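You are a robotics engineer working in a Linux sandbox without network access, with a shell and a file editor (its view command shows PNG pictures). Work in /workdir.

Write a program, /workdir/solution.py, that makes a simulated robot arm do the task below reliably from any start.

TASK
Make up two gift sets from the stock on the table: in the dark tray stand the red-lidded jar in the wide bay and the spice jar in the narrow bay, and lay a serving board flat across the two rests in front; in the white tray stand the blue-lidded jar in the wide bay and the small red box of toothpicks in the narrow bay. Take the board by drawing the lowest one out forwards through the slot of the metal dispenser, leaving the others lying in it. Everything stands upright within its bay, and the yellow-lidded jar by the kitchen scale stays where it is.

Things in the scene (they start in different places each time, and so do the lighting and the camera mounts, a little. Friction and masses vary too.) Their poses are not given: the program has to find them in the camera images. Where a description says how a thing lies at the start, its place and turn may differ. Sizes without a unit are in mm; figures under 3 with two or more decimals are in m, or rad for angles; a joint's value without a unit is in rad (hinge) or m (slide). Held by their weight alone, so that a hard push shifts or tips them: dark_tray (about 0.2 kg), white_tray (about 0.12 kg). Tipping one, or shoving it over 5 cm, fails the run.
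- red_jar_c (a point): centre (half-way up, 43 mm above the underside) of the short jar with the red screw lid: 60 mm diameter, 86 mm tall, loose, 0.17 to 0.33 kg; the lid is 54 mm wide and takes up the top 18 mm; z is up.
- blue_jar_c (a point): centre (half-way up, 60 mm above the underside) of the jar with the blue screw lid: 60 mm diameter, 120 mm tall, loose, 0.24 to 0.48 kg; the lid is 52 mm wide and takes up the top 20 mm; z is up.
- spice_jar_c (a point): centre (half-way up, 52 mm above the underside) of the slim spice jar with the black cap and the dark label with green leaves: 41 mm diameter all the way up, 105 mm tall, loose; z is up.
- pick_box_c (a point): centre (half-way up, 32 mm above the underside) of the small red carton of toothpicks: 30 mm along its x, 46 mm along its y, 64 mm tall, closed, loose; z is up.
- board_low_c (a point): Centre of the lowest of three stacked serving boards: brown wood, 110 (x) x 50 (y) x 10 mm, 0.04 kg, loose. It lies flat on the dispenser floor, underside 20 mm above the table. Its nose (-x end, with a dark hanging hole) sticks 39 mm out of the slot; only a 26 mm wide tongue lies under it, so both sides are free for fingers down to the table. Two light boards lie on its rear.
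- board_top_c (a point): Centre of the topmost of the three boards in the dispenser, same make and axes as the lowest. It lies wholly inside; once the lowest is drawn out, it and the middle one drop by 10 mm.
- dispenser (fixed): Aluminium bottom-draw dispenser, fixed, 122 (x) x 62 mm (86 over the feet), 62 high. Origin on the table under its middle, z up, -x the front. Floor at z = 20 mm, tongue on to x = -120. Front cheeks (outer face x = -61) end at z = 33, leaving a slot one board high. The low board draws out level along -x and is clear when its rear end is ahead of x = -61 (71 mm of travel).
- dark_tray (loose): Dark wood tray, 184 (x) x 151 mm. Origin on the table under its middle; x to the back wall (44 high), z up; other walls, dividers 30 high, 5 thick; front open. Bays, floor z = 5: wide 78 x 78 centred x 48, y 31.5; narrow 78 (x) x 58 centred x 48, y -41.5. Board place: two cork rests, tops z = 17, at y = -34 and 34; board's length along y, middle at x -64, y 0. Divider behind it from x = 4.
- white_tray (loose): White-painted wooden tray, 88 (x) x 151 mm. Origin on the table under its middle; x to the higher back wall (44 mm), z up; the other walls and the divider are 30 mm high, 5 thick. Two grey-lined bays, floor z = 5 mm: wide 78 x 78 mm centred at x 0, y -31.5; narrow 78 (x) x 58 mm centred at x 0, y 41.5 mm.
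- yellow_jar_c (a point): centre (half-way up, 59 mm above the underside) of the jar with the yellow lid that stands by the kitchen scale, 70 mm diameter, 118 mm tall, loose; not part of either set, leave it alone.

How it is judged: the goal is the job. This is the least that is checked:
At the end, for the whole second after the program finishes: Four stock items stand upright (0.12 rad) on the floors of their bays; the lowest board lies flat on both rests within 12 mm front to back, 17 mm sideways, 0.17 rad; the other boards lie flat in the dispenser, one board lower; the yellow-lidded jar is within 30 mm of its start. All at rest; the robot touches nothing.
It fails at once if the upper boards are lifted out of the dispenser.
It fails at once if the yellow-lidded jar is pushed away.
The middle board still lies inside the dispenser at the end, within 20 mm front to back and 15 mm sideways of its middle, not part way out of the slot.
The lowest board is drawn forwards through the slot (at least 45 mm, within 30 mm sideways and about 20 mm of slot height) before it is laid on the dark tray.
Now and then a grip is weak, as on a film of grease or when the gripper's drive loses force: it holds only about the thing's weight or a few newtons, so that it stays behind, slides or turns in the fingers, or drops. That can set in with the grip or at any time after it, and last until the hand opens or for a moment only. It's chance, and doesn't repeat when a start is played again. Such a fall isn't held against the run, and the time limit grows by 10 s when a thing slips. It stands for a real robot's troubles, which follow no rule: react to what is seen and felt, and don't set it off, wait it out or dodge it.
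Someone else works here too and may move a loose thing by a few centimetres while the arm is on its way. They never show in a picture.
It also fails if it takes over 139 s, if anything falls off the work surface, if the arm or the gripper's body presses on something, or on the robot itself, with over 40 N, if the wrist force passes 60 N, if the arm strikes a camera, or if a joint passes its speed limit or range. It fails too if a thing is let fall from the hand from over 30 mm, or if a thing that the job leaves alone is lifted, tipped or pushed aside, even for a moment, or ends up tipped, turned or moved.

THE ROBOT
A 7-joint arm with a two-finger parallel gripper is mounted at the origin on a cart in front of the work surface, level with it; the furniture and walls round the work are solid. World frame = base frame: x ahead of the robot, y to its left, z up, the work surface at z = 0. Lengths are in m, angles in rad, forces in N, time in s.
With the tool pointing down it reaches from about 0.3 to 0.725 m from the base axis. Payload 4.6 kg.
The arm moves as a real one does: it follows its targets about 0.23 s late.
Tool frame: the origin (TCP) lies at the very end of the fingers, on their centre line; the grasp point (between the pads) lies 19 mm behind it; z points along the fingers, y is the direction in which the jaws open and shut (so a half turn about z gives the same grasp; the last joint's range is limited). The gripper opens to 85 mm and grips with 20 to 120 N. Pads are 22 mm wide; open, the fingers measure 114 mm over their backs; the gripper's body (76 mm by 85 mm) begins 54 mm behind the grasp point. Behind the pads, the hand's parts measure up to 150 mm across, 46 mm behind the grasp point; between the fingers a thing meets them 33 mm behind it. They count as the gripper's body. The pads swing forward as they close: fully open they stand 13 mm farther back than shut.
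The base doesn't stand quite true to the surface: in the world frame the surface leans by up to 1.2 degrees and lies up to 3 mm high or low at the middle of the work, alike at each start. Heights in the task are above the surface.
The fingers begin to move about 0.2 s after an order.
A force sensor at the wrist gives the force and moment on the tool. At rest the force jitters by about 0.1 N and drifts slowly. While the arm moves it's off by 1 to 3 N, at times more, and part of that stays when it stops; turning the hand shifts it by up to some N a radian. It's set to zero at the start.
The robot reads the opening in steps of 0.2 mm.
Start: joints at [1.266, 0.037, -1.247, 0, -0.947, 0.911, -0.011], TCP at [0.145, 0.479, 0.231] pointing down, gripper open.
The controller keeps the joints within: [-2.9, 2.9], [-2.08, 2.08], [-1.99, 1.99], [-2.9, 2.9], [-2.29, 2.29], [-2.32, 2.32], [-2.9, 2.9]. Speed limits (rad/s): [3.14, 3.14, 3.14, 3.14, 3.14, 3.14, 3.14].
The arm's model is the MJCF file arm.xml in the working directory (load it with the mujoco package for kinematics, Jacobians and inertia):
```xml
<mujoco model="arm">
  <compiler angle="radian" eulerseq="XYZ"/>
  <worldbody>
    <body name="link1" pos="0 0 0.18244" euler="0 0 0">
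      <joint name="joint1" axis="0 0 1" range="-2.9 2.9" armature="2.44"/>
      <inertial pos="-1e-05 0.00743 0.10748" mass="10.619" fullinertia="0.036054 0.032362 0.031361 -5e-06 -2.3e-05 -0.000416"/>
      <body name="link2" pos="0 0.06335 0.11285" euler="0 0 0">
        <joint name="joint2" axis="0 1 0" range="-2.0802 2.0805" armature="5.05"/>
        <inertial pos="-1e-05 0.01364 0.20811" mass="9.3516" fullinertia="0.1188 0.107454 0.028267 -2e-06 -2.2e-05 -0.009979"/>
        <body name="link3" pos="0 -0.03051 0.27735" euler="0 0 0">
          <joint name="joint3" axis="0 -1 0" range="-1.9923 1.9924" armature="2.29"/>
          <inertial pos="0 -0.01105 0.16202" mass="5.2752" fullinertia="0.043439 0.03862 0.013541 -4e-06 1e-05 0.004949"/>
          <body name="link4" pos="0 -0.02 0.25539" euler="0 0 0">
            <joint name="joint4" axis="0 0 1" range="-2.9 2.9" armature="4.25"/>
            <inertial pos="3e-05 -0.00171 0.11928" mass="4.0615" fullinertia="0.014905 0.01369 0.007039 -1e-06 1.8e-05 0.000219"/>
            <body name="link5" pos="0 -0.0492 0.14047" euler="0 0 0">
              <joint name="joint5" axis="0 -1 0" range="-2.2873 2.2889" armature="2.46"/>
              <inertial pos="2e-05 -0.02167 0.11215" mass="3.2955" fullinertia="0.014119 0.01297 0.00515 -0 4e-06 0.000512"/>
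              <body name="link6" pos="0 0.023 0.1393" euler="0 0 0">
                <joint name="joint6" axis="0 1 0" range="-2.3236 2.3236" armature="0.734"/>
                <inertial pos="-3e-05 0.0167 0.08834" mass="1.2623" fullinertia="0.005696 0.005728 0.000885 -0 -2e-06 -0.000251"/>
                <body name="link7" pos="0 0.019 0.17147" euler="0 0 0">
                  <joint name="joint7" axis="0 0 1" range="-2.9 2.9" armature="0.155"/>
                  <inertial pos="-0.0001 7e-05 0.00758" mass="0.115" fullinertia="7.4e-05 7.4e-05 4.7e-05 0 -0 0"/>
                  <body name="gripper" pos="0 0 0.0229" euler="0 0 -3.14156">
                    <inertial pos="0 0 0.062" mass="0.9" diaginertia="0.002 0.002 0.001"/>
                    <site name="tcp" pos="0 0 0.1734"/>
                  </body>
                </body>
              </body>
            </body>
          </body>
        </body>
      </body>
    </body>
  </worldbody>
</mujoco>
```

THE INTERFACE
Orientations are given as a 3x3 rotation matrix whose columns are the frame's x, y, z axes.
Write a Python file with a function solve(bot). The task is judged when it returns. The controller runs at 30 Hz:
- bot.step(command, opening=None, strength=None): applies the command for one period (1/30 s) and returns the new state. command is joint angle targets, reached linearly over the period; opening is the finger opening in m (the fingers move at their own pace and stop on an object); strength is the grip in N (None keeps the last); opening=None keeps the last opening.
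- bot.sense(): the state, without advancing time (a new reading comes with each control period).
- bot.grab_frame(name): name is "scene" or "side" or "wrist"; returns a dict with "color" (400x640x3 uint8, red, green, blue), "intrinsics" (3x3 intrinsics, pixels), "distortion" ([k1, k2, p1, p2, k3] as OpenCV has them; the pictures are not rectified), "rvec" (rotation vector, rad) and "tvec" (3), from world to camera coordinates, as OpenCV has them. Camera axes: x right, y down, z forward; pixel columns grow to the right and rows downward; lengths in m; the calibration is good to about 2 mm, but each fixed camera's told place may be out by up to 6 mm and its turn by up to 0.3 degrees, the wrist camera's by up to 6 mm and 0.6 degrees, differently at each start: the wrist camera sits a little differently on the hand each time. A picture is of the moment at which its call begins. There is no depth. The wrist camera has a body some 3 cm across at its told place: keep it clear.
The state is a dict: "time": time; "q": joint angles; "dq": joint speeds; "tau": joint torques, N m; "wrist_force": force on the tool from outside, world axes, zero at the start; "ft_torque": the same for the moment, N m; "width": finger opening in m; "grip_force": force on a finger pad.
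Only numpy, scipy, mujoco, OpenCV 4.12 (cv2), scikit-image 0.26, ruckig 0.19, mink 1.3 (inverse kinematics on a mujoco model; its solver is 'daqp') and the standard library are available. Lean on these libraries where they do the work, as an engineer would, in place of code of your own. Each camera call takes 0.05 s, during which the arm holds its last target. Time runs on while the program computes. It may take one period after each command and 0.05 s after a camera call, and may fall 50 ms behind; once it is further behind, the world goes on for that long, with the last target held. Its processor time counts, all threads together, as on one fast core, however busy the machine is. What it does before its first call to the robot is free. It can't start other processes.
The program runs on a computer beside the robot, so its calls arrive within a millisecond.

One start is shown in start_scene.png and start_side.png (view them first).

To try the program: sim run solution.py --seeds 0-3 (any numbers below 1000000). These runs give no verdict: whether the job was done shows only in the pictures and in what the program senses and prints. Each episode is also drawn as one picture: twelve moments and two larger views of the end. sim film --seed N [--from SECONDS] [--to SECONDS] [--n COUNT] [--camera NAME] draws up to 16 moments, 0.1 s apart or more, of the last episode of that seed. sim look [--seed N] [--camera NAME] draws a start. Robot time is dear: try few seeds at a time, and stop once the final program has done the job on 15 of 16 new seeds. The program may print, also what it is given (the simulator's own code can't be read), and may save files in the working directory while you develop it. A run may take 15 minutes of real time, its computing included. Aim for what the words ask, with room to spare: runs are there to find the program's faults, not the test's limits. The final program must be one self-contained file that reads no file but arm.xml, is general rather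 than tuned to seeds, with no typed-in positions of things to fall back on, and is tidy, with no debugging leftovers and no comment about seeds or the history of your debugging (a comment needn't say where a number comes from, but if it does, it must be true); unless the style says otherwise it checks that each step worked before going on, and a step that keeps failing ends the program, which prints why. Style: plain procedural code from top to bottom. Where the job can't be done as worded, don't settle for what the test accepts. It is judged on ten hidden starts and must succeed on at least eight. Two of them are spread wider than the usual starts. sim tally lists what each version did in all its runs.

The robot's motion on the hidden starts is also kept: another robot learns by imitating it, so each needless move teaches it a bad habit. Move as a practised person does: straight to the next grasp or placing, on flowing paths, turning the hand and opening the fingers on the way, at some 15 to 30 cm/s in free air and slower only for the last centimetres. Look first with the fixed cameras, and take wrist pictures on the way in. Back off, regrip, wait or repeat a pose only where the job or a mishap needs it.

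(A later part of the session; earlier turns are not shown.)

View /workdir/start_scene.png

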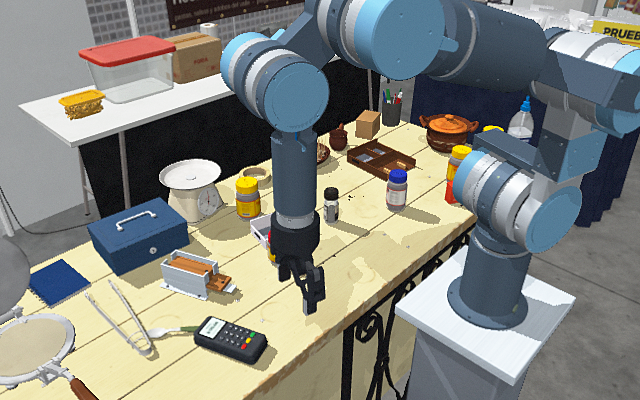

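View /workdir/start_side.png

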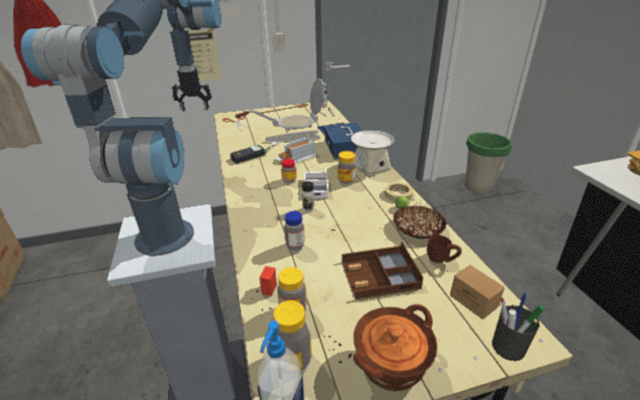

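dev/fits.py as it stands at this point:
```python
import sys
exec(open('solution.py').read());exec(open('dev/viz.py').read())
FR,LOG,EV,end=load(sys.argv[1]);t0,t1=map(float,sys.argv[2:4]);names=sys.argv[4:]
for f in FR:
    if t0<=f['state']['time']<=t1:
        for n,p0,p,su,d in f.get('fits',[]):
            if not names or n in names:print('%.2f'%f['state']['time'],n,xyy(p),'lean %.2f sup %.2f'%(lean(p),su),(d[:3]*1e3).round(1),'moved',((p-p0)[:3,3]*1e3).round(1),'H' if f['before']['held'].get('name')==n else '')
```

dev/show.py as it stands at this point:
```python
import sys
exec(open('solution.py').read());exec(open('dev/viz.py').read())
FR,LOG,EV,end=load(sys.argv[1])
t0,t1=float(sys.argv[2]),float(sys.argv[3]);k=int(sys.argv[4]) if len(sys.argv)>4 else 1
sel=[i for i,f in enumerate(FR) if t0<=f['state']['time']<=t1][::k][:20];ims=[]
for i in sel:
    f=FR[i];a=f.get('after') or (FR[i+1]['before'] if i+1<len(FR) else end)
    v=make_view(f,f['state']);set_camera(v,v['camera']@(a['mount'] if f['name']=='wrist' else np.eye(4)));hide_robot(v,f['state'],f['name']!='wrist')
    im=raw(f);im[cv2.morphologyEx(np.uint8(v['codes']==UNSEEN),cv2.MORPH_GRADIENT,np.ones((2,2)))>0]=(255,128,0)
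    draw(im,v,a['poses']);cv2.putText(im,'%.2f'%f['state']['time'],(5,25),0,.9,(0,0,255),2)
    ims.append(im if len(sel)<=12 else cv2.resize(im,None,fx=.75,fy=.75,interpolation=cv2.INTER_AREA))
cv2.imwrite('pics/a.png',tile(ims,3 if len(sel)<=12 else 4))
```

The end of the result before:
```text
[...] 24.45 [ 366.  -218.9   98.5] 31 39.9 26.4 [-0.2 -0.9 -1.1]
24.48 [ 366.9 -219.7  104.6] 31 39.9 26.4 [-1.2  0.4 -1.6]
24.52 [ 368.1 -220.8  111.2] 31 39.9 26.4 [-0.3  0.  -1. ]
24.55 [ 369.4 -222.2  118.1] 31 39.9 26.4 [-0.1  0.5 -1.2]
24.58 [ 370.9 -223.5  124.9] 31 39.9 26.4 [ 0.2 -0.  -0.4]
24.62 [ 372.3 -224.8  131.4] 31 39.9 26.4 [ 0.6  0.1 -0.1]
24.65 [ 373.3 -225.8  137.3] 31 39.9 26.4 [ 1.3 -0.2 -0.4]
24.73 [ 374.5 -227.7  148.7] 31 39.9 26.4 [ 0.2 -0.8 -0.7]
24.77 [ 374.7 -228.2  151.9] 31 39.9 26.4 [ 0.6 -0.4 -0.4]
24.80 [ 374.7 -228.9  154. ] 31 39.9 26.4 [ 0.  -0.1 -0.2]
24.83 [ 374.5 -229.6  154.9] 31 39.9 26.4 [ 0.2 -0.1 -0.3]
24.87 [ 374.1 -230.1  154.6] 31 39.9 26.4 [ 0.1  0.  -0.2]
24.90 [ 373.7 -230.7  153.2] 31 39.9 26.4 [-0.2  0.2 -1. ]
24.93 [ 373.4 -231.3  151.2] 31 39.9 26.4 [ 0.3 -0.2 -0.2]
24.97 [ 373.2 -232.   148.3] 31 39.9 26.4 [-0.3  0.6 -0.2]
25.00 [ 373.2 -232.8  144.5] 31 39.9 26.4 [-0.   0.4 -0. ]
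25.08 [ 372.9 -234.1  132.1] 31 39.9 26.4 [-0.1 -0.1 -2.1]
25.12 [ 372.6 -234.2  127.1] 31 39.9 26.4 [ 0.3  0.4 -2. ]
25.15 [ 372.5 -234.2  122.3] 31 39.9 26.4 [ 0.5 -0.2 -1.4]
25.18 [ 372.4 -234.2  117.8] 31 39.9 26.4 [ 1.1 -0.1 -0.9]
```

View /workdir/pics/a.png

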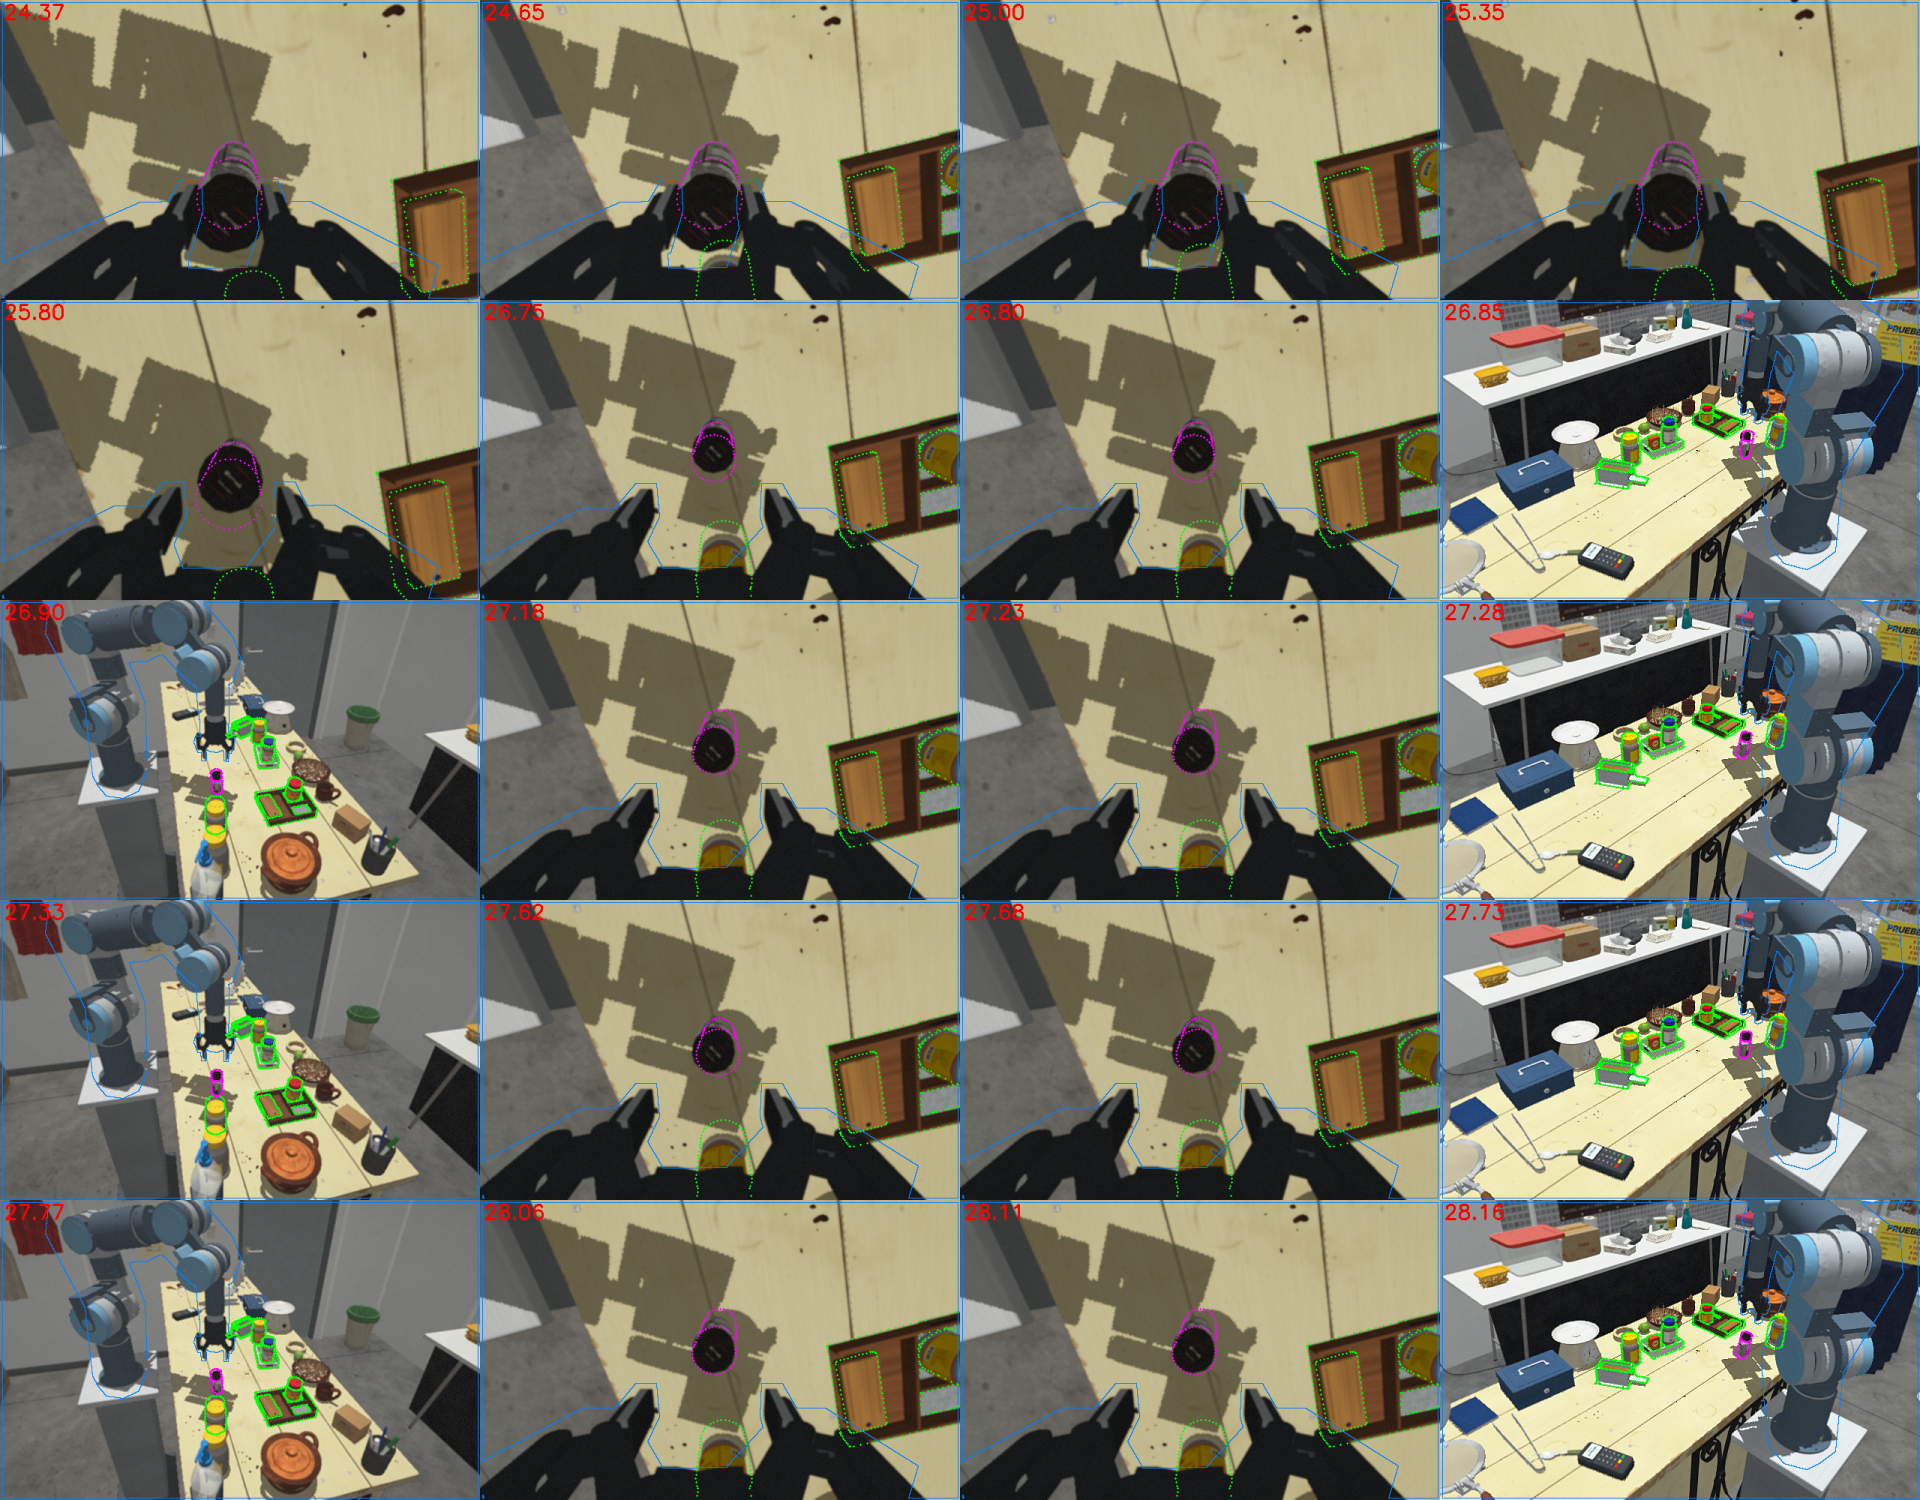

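```bash
cd /workdir; python dev/fits.py 2804 23.3 29.3 spice_jar | head -50; cat > dev/edg.py <<'E'
import sys
exec(open('solution.py').read());exec(open('dev/viz.py').read())
ims=[]
for spec in sys.argv[1:]:
    key,t,n,k=spec.split(':');FR,LOG,EV,end=load(key);f=min(FR,key=lambda f:abs(f['state']['time']-float(t)))
    v=view_of(f,end['mount']);fi=[x for x in f['fits'] if x[0]==n][abs(int(k))];p=fi[2];P=f['before']['poses']
    e=outline(n,p,v,P);uv=project(v,apply(p,e[0]));uvc=np.clip(uv,0,(640,400));c=(uvc.min(0)+uvc.max(0))/2;sc=min(4,600/(np.ptp(uvc,axis=0).max()+30));o=c-300/sc
    M=np.array([[sc,0,-sc*o[0]+sc/2],[0,sc,-sc*o[1]+sc/2]])
    im=cv2.warpAffine((255*(raw(f)/255.)**.7).astype('u1'),M,(600,600));lab=cv2.warpAffine(PAL[v['codes']],M,(600,600),flags=0)
    for i in range(len(uv)):
        of,st,_=match_edges(tuple(x[i:i+1] for x in e),p,v,4,p[:3,3])
        if len(of):
            col=(0,255,0) if st[0]>.35 and abs(of[0])<2 else (0,0,255) if st[0]<=.35 else (255,0,255)
            cv2.circle(im,tuple(np.int32((uv[i]-o+.5)*sc).tolist()),3,col,-1)
    ims.append(np.vstack([im,lab]))
cv2.imwrite('pics/a.png',np.hstack(ims))
E
python dev/edg.py 2804:24.37:spice_jar:0 2804:26.75:spice_jar:0 2804:29.3:spice_jar:0
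```

View /workdir/pics/a.png

```text
23.32 spice_jar [ 366.1 -218.6    0.    12.1] lean 0.00 sup 0.51 [0.4 0.5 0. ] moved [ 1.2 -0.6  0. ] 
23.32 spice_jar [ 366.1 -218.6    0.    12.1] lean 0.00 sup 0.51 [0.4 0.5 0. ] moved [ 1.2 -0.6  0. ] 
24.37 spice_jar [ 364.8 -218.1    9.4   15. ] lean 0.00 sup 0.39 [0.2 0.2 0.2] moved [-0.  -0.1  0. ] H
24.37 spice_jar [ 365.  -218.5   12.6   15. ] lean 0.00 sup 0.66 [1.7 0.4 4.4] moved [ 0.2 -0.5  3.2] H
24.37 spice_jar [ 364.  -221.     3.4   15. ] lean 0.04 sup 0.49 [1.8 0.5 4.7] moved [-0.9 -3.   3.4] H
24.37 spice_jar [ 364.9 -218.6   11.5   15. ] lean 0.00 sup 0.66 [1.7 0.4 4.3] moved [ 0.1 -0.6 10. ] H
24.37 spice_jar [ 363.3 -224.7   -8.7   14.9] lean 0.09 sup 0.57 [1.7 0.5 4.8] moved [-1.5 -6.8 -2.1] H
24.37 spice_jar [ 351.9 -265.4   25.7   10.5] lean 0.60 sup 0.08 [2.4 0.9 7.2] moved [-0.1  0.2  1.1] H
24.37 spice_jar [ 365.  -219.8   12.8   15. ] lean 0.02 sup 0.61 [1.7 0.4 4.5] moved [ 5.8 19.1  0.7] H
24.37 spice_jar [ 365.9 -214.4    7.9   14.9] lean 0.07 sup 0.59 [1.7 0.4 4.5] moved [ -4.5 -17.3  -4.2] H
24.65 spice_jar [ 372.3 -231.4   43.7   14.8] lean 0.08 sup 0.49 [0.2 0.2 0.2] moved [ 0. -0.  0.] H
24.65 spice_jar [ 372.3 -231.8   45.5   14.8] lean 0.09 sup 0.51 [1.9 0.5 5.2] moved [ 0.  -0.5  1.8] H
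24.65 spice_jar [ 362.1 -229.5   -8.2   14.8] lean 0.12 sup 0.03 [2.9 0.9 9.8] moved [-1.2 -4.7  0.5] H
24.65 spice_jar [ 372.2 -232.5   42.2   14.8] lean 0.09 sup 0.58 [1.9 0.5 5.1] moved [-0.1 -1.2  6.5] H
24.65 spice_jar [ 372.  -233.1   38.9   14.8] lean 0.08 sup 0.56 [2.  0.5 5.1] moved [-0.3 -1.7 11.2] H
24.65 spice_jar [ 354.7 -293.5   79.5    7.8] lean 0.74 sup 0.09 [2.9 0.9 7.9] moved [-2.3 -5.6 14.2] H
24.65 spice_jar [ 367.8 -247.9   40.3   14. ] lean 0.26 sup 0.21 [2.4 0.9 7.2] moved [ 2.3  8.5 -8.1] H
24.65 spice_jar [ 375.3 -220.    43.4   14.8] lean 0.06 sup 0.24 [1.8 0.5 4.8] moved [ -3.8 -14.   -2.2] H
25.00 spice_jar [ 373.9 -231.7   50.7   14.9] lean 0.01 sup 0.58 [0.2 0.2 0.2] moved [ 0. -0.  0.] H
25.00 spice_jar [ 374.1 -231.9   52.6   14.9] lean 0.01 sup 0.60 [1.9 0.5 5.2] moved [ 0.2 -0.3  1.8] H
25.00 spice_jar [ 373.7 -230.5   61.1   14.8] lean 0.03 sup 0.52 [2.  0.5 5.5] moved [ 1.4  0.8 17.4] H
25.00 spice_jar [ 373.8 -232.8   48.5   14.9] lean 0.01 sup 0.59 [1.9 0.5 5.1] moved [-0.1 -1.1  5.8] H
25.00 spice_jar [ 373.7 -233.5   43.2   14.9] lean 0.00 sup 0.54 [2.  0.5 5.1] moved [-0.2 -1.8  8.5] H
25.00 spice_jar [ 358.1 -290.8   69.4   10.2] lean 0.61 sup 0.02 [2.4 1.  9.3] moved [-0.2 -1.1  1.5] H
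25.00 spice_jar [ 370.2 -246.    46.6   14.6] lean 0.16 sup 0.22 [2.3 0.9 7. ] moved [ 3.1 10.9 -6.8] H
25.00 spice_jar [ 377.2 -219.7   51.2   14.7] lean 0.14 sup 0.32 [2.1 0.6 5.2] moved [ -3.5 -13.2  -3.4] H
25.35 spice_jar [ 373.2 -232.3    6.1   15. ] lean 0.00 sup 0.51 [0.2 0.2 0.2] moved [ 0. -0.  0.] H
25.35 spice_jar [ 373.3 -232.8    8.    15. ] lean 0.01 sup 0.48 [2.  0.5 5.3] moved [ 0.1 -0.5  1.9] H
25.35 spice_jar [ 375.2 -227.8   40.6   14.9] lean 0.05 sup 0.64 [1.5 0.5 4.7] moved [  1.4   3.9 -10.1] H
25.35 spice_jar [ 373.3 -232.7    3.6   15. ] lean 0.00 sup 0.52 [2.  0.5 5.2] moved [ 0.1 -0.5  5.5] H
25.35 spice_jar [ 373.  -233.9   -0.7   15. ] lean 0.00 sup 0.47 [2.1 0.5 5.2] moved [-0.2 -1.7  9.2] H
25.35 spice_jar [ 357.5 -291.4   24.4   10.4] lean 0.60 sup 0.02 [2.4 1.  9.3] moved [-0.2 -1.1  1.4] H
25.35 spice_jar [ 368.5 -249.8    1.3   14.5] lean 0.19 sup 0.22 [2.3 0.8 7.1] moved [ 2.1  7.8 -7.4] H
25.35 spice_jar [ 376.4 -221.6    6.2   14.8] lean 0.13 sup 0.35 [1.9 0.5 4.9] moved [ -3.6 -14.5  -3.9] H
25.80 spice_jar [ 376.2 -229.     4.4   12.1] lean 0.08 sup 0.42 [0.7 1.  7. ] moved [3.1 3.2 1.8] 
26.75 spice_jar [ 375.6 -227.     0.4   14.4] lean 0.03 sup 0.54 [0.6 1.1 7. ] moved [ 2.4  5.2 -2.1] 
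26.90 spice_jar [ 379.1 -220.2    0.7    6. ] lean 0.07 sup 0.52 [0.4 0.6 0.9] moved [7.1 4.8 0.7] 
26.90 spice_jar [ 383.7 -216.1    0.5    8.9] lean 0.13 sup 0.49 [0.7 0.9 1.1] moved [ 4.6  4.1 -0.2] 
26.90 spice_jar [ 356.1 -239.4    5.5   61.6] lean 0.38 sup 0.31 [0.6 0.7 1.1] moved [ 3.9  5.  -0.6] 
26.90 spice_jar [ 357.2 -237.4    1.2   67.5] lean 0.27 sup 0.32 [1.1 1.4 1.3] moved [ 1.1  2.  -4.3] 
26.90 spice_jar [ 378.  -253.3    5.    83.8] lean 0.32 sup 0.37 [0.6 0.9 1. ] moved [-2.  10.5 -1.1] 
26.90 spice_jar [ 391.1 -200.3    3.4   85.7] lean 0.31 sup 0.48 [1.4 2.5 1.2] moved [13.1 53.  -1.6] 
26.90 spice_jar [ 359.1 -233.8    1.8   -3.7] lean 0.24 sup 0.35 [0.7 0.7 1.1] moved [10.  -0.8 -4.3] 
26.90 spice_jar [ 356.8 -236.2    1.3   -1.4] lean 0.27 sup 0.39 [0.8 1.1 1.2] moved [-2.3 -2.4 -0.5] 
26.90 spice_jar [ 405.9 -249.2   -8.7  117.3] lean 0.86 sup 0.11 [1.  1.  1.6] moved [ 50.1 -11.8 -14.8] 
26.90 spice_jar [ 428.9 -252.7  -10.2  112.1] lean 0.95 sup 0.32 [1.4 2.1 1.9] moved [23.1 -3.5 -1.5] 
26.90 spice_jar [ 315.8 -159.4   28.4  -28.7] lean 1.07 sup 0.12 [1.1 1.6 1.3] moved [-8.3 63.3 22.3] 
26.90 spice_jar [ 303.9 -165.2   37.1  -19.8] lean 1.12 sup 0.27 [1.3 2.4 1.6] moved [-11.9  -5.8   8.7] 
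26.90 spice_jar [ 391.8 -247.9   10.4   88.5] lean 0.52 sup 0.10 [1.  1.  1.8] moved [36.3 -2.1  4.4] 
26.90 spice_jar [ 394.1 -237.5    0.7   96.1] lean 0.17 sup 0.40 [1.3 1.4 1.2] moved [ 2.3 10.3 -9.8] 
Exception ignored on flushing sys.stdout:
BrokenPipeError: [Errno 32] Broken pipe
```

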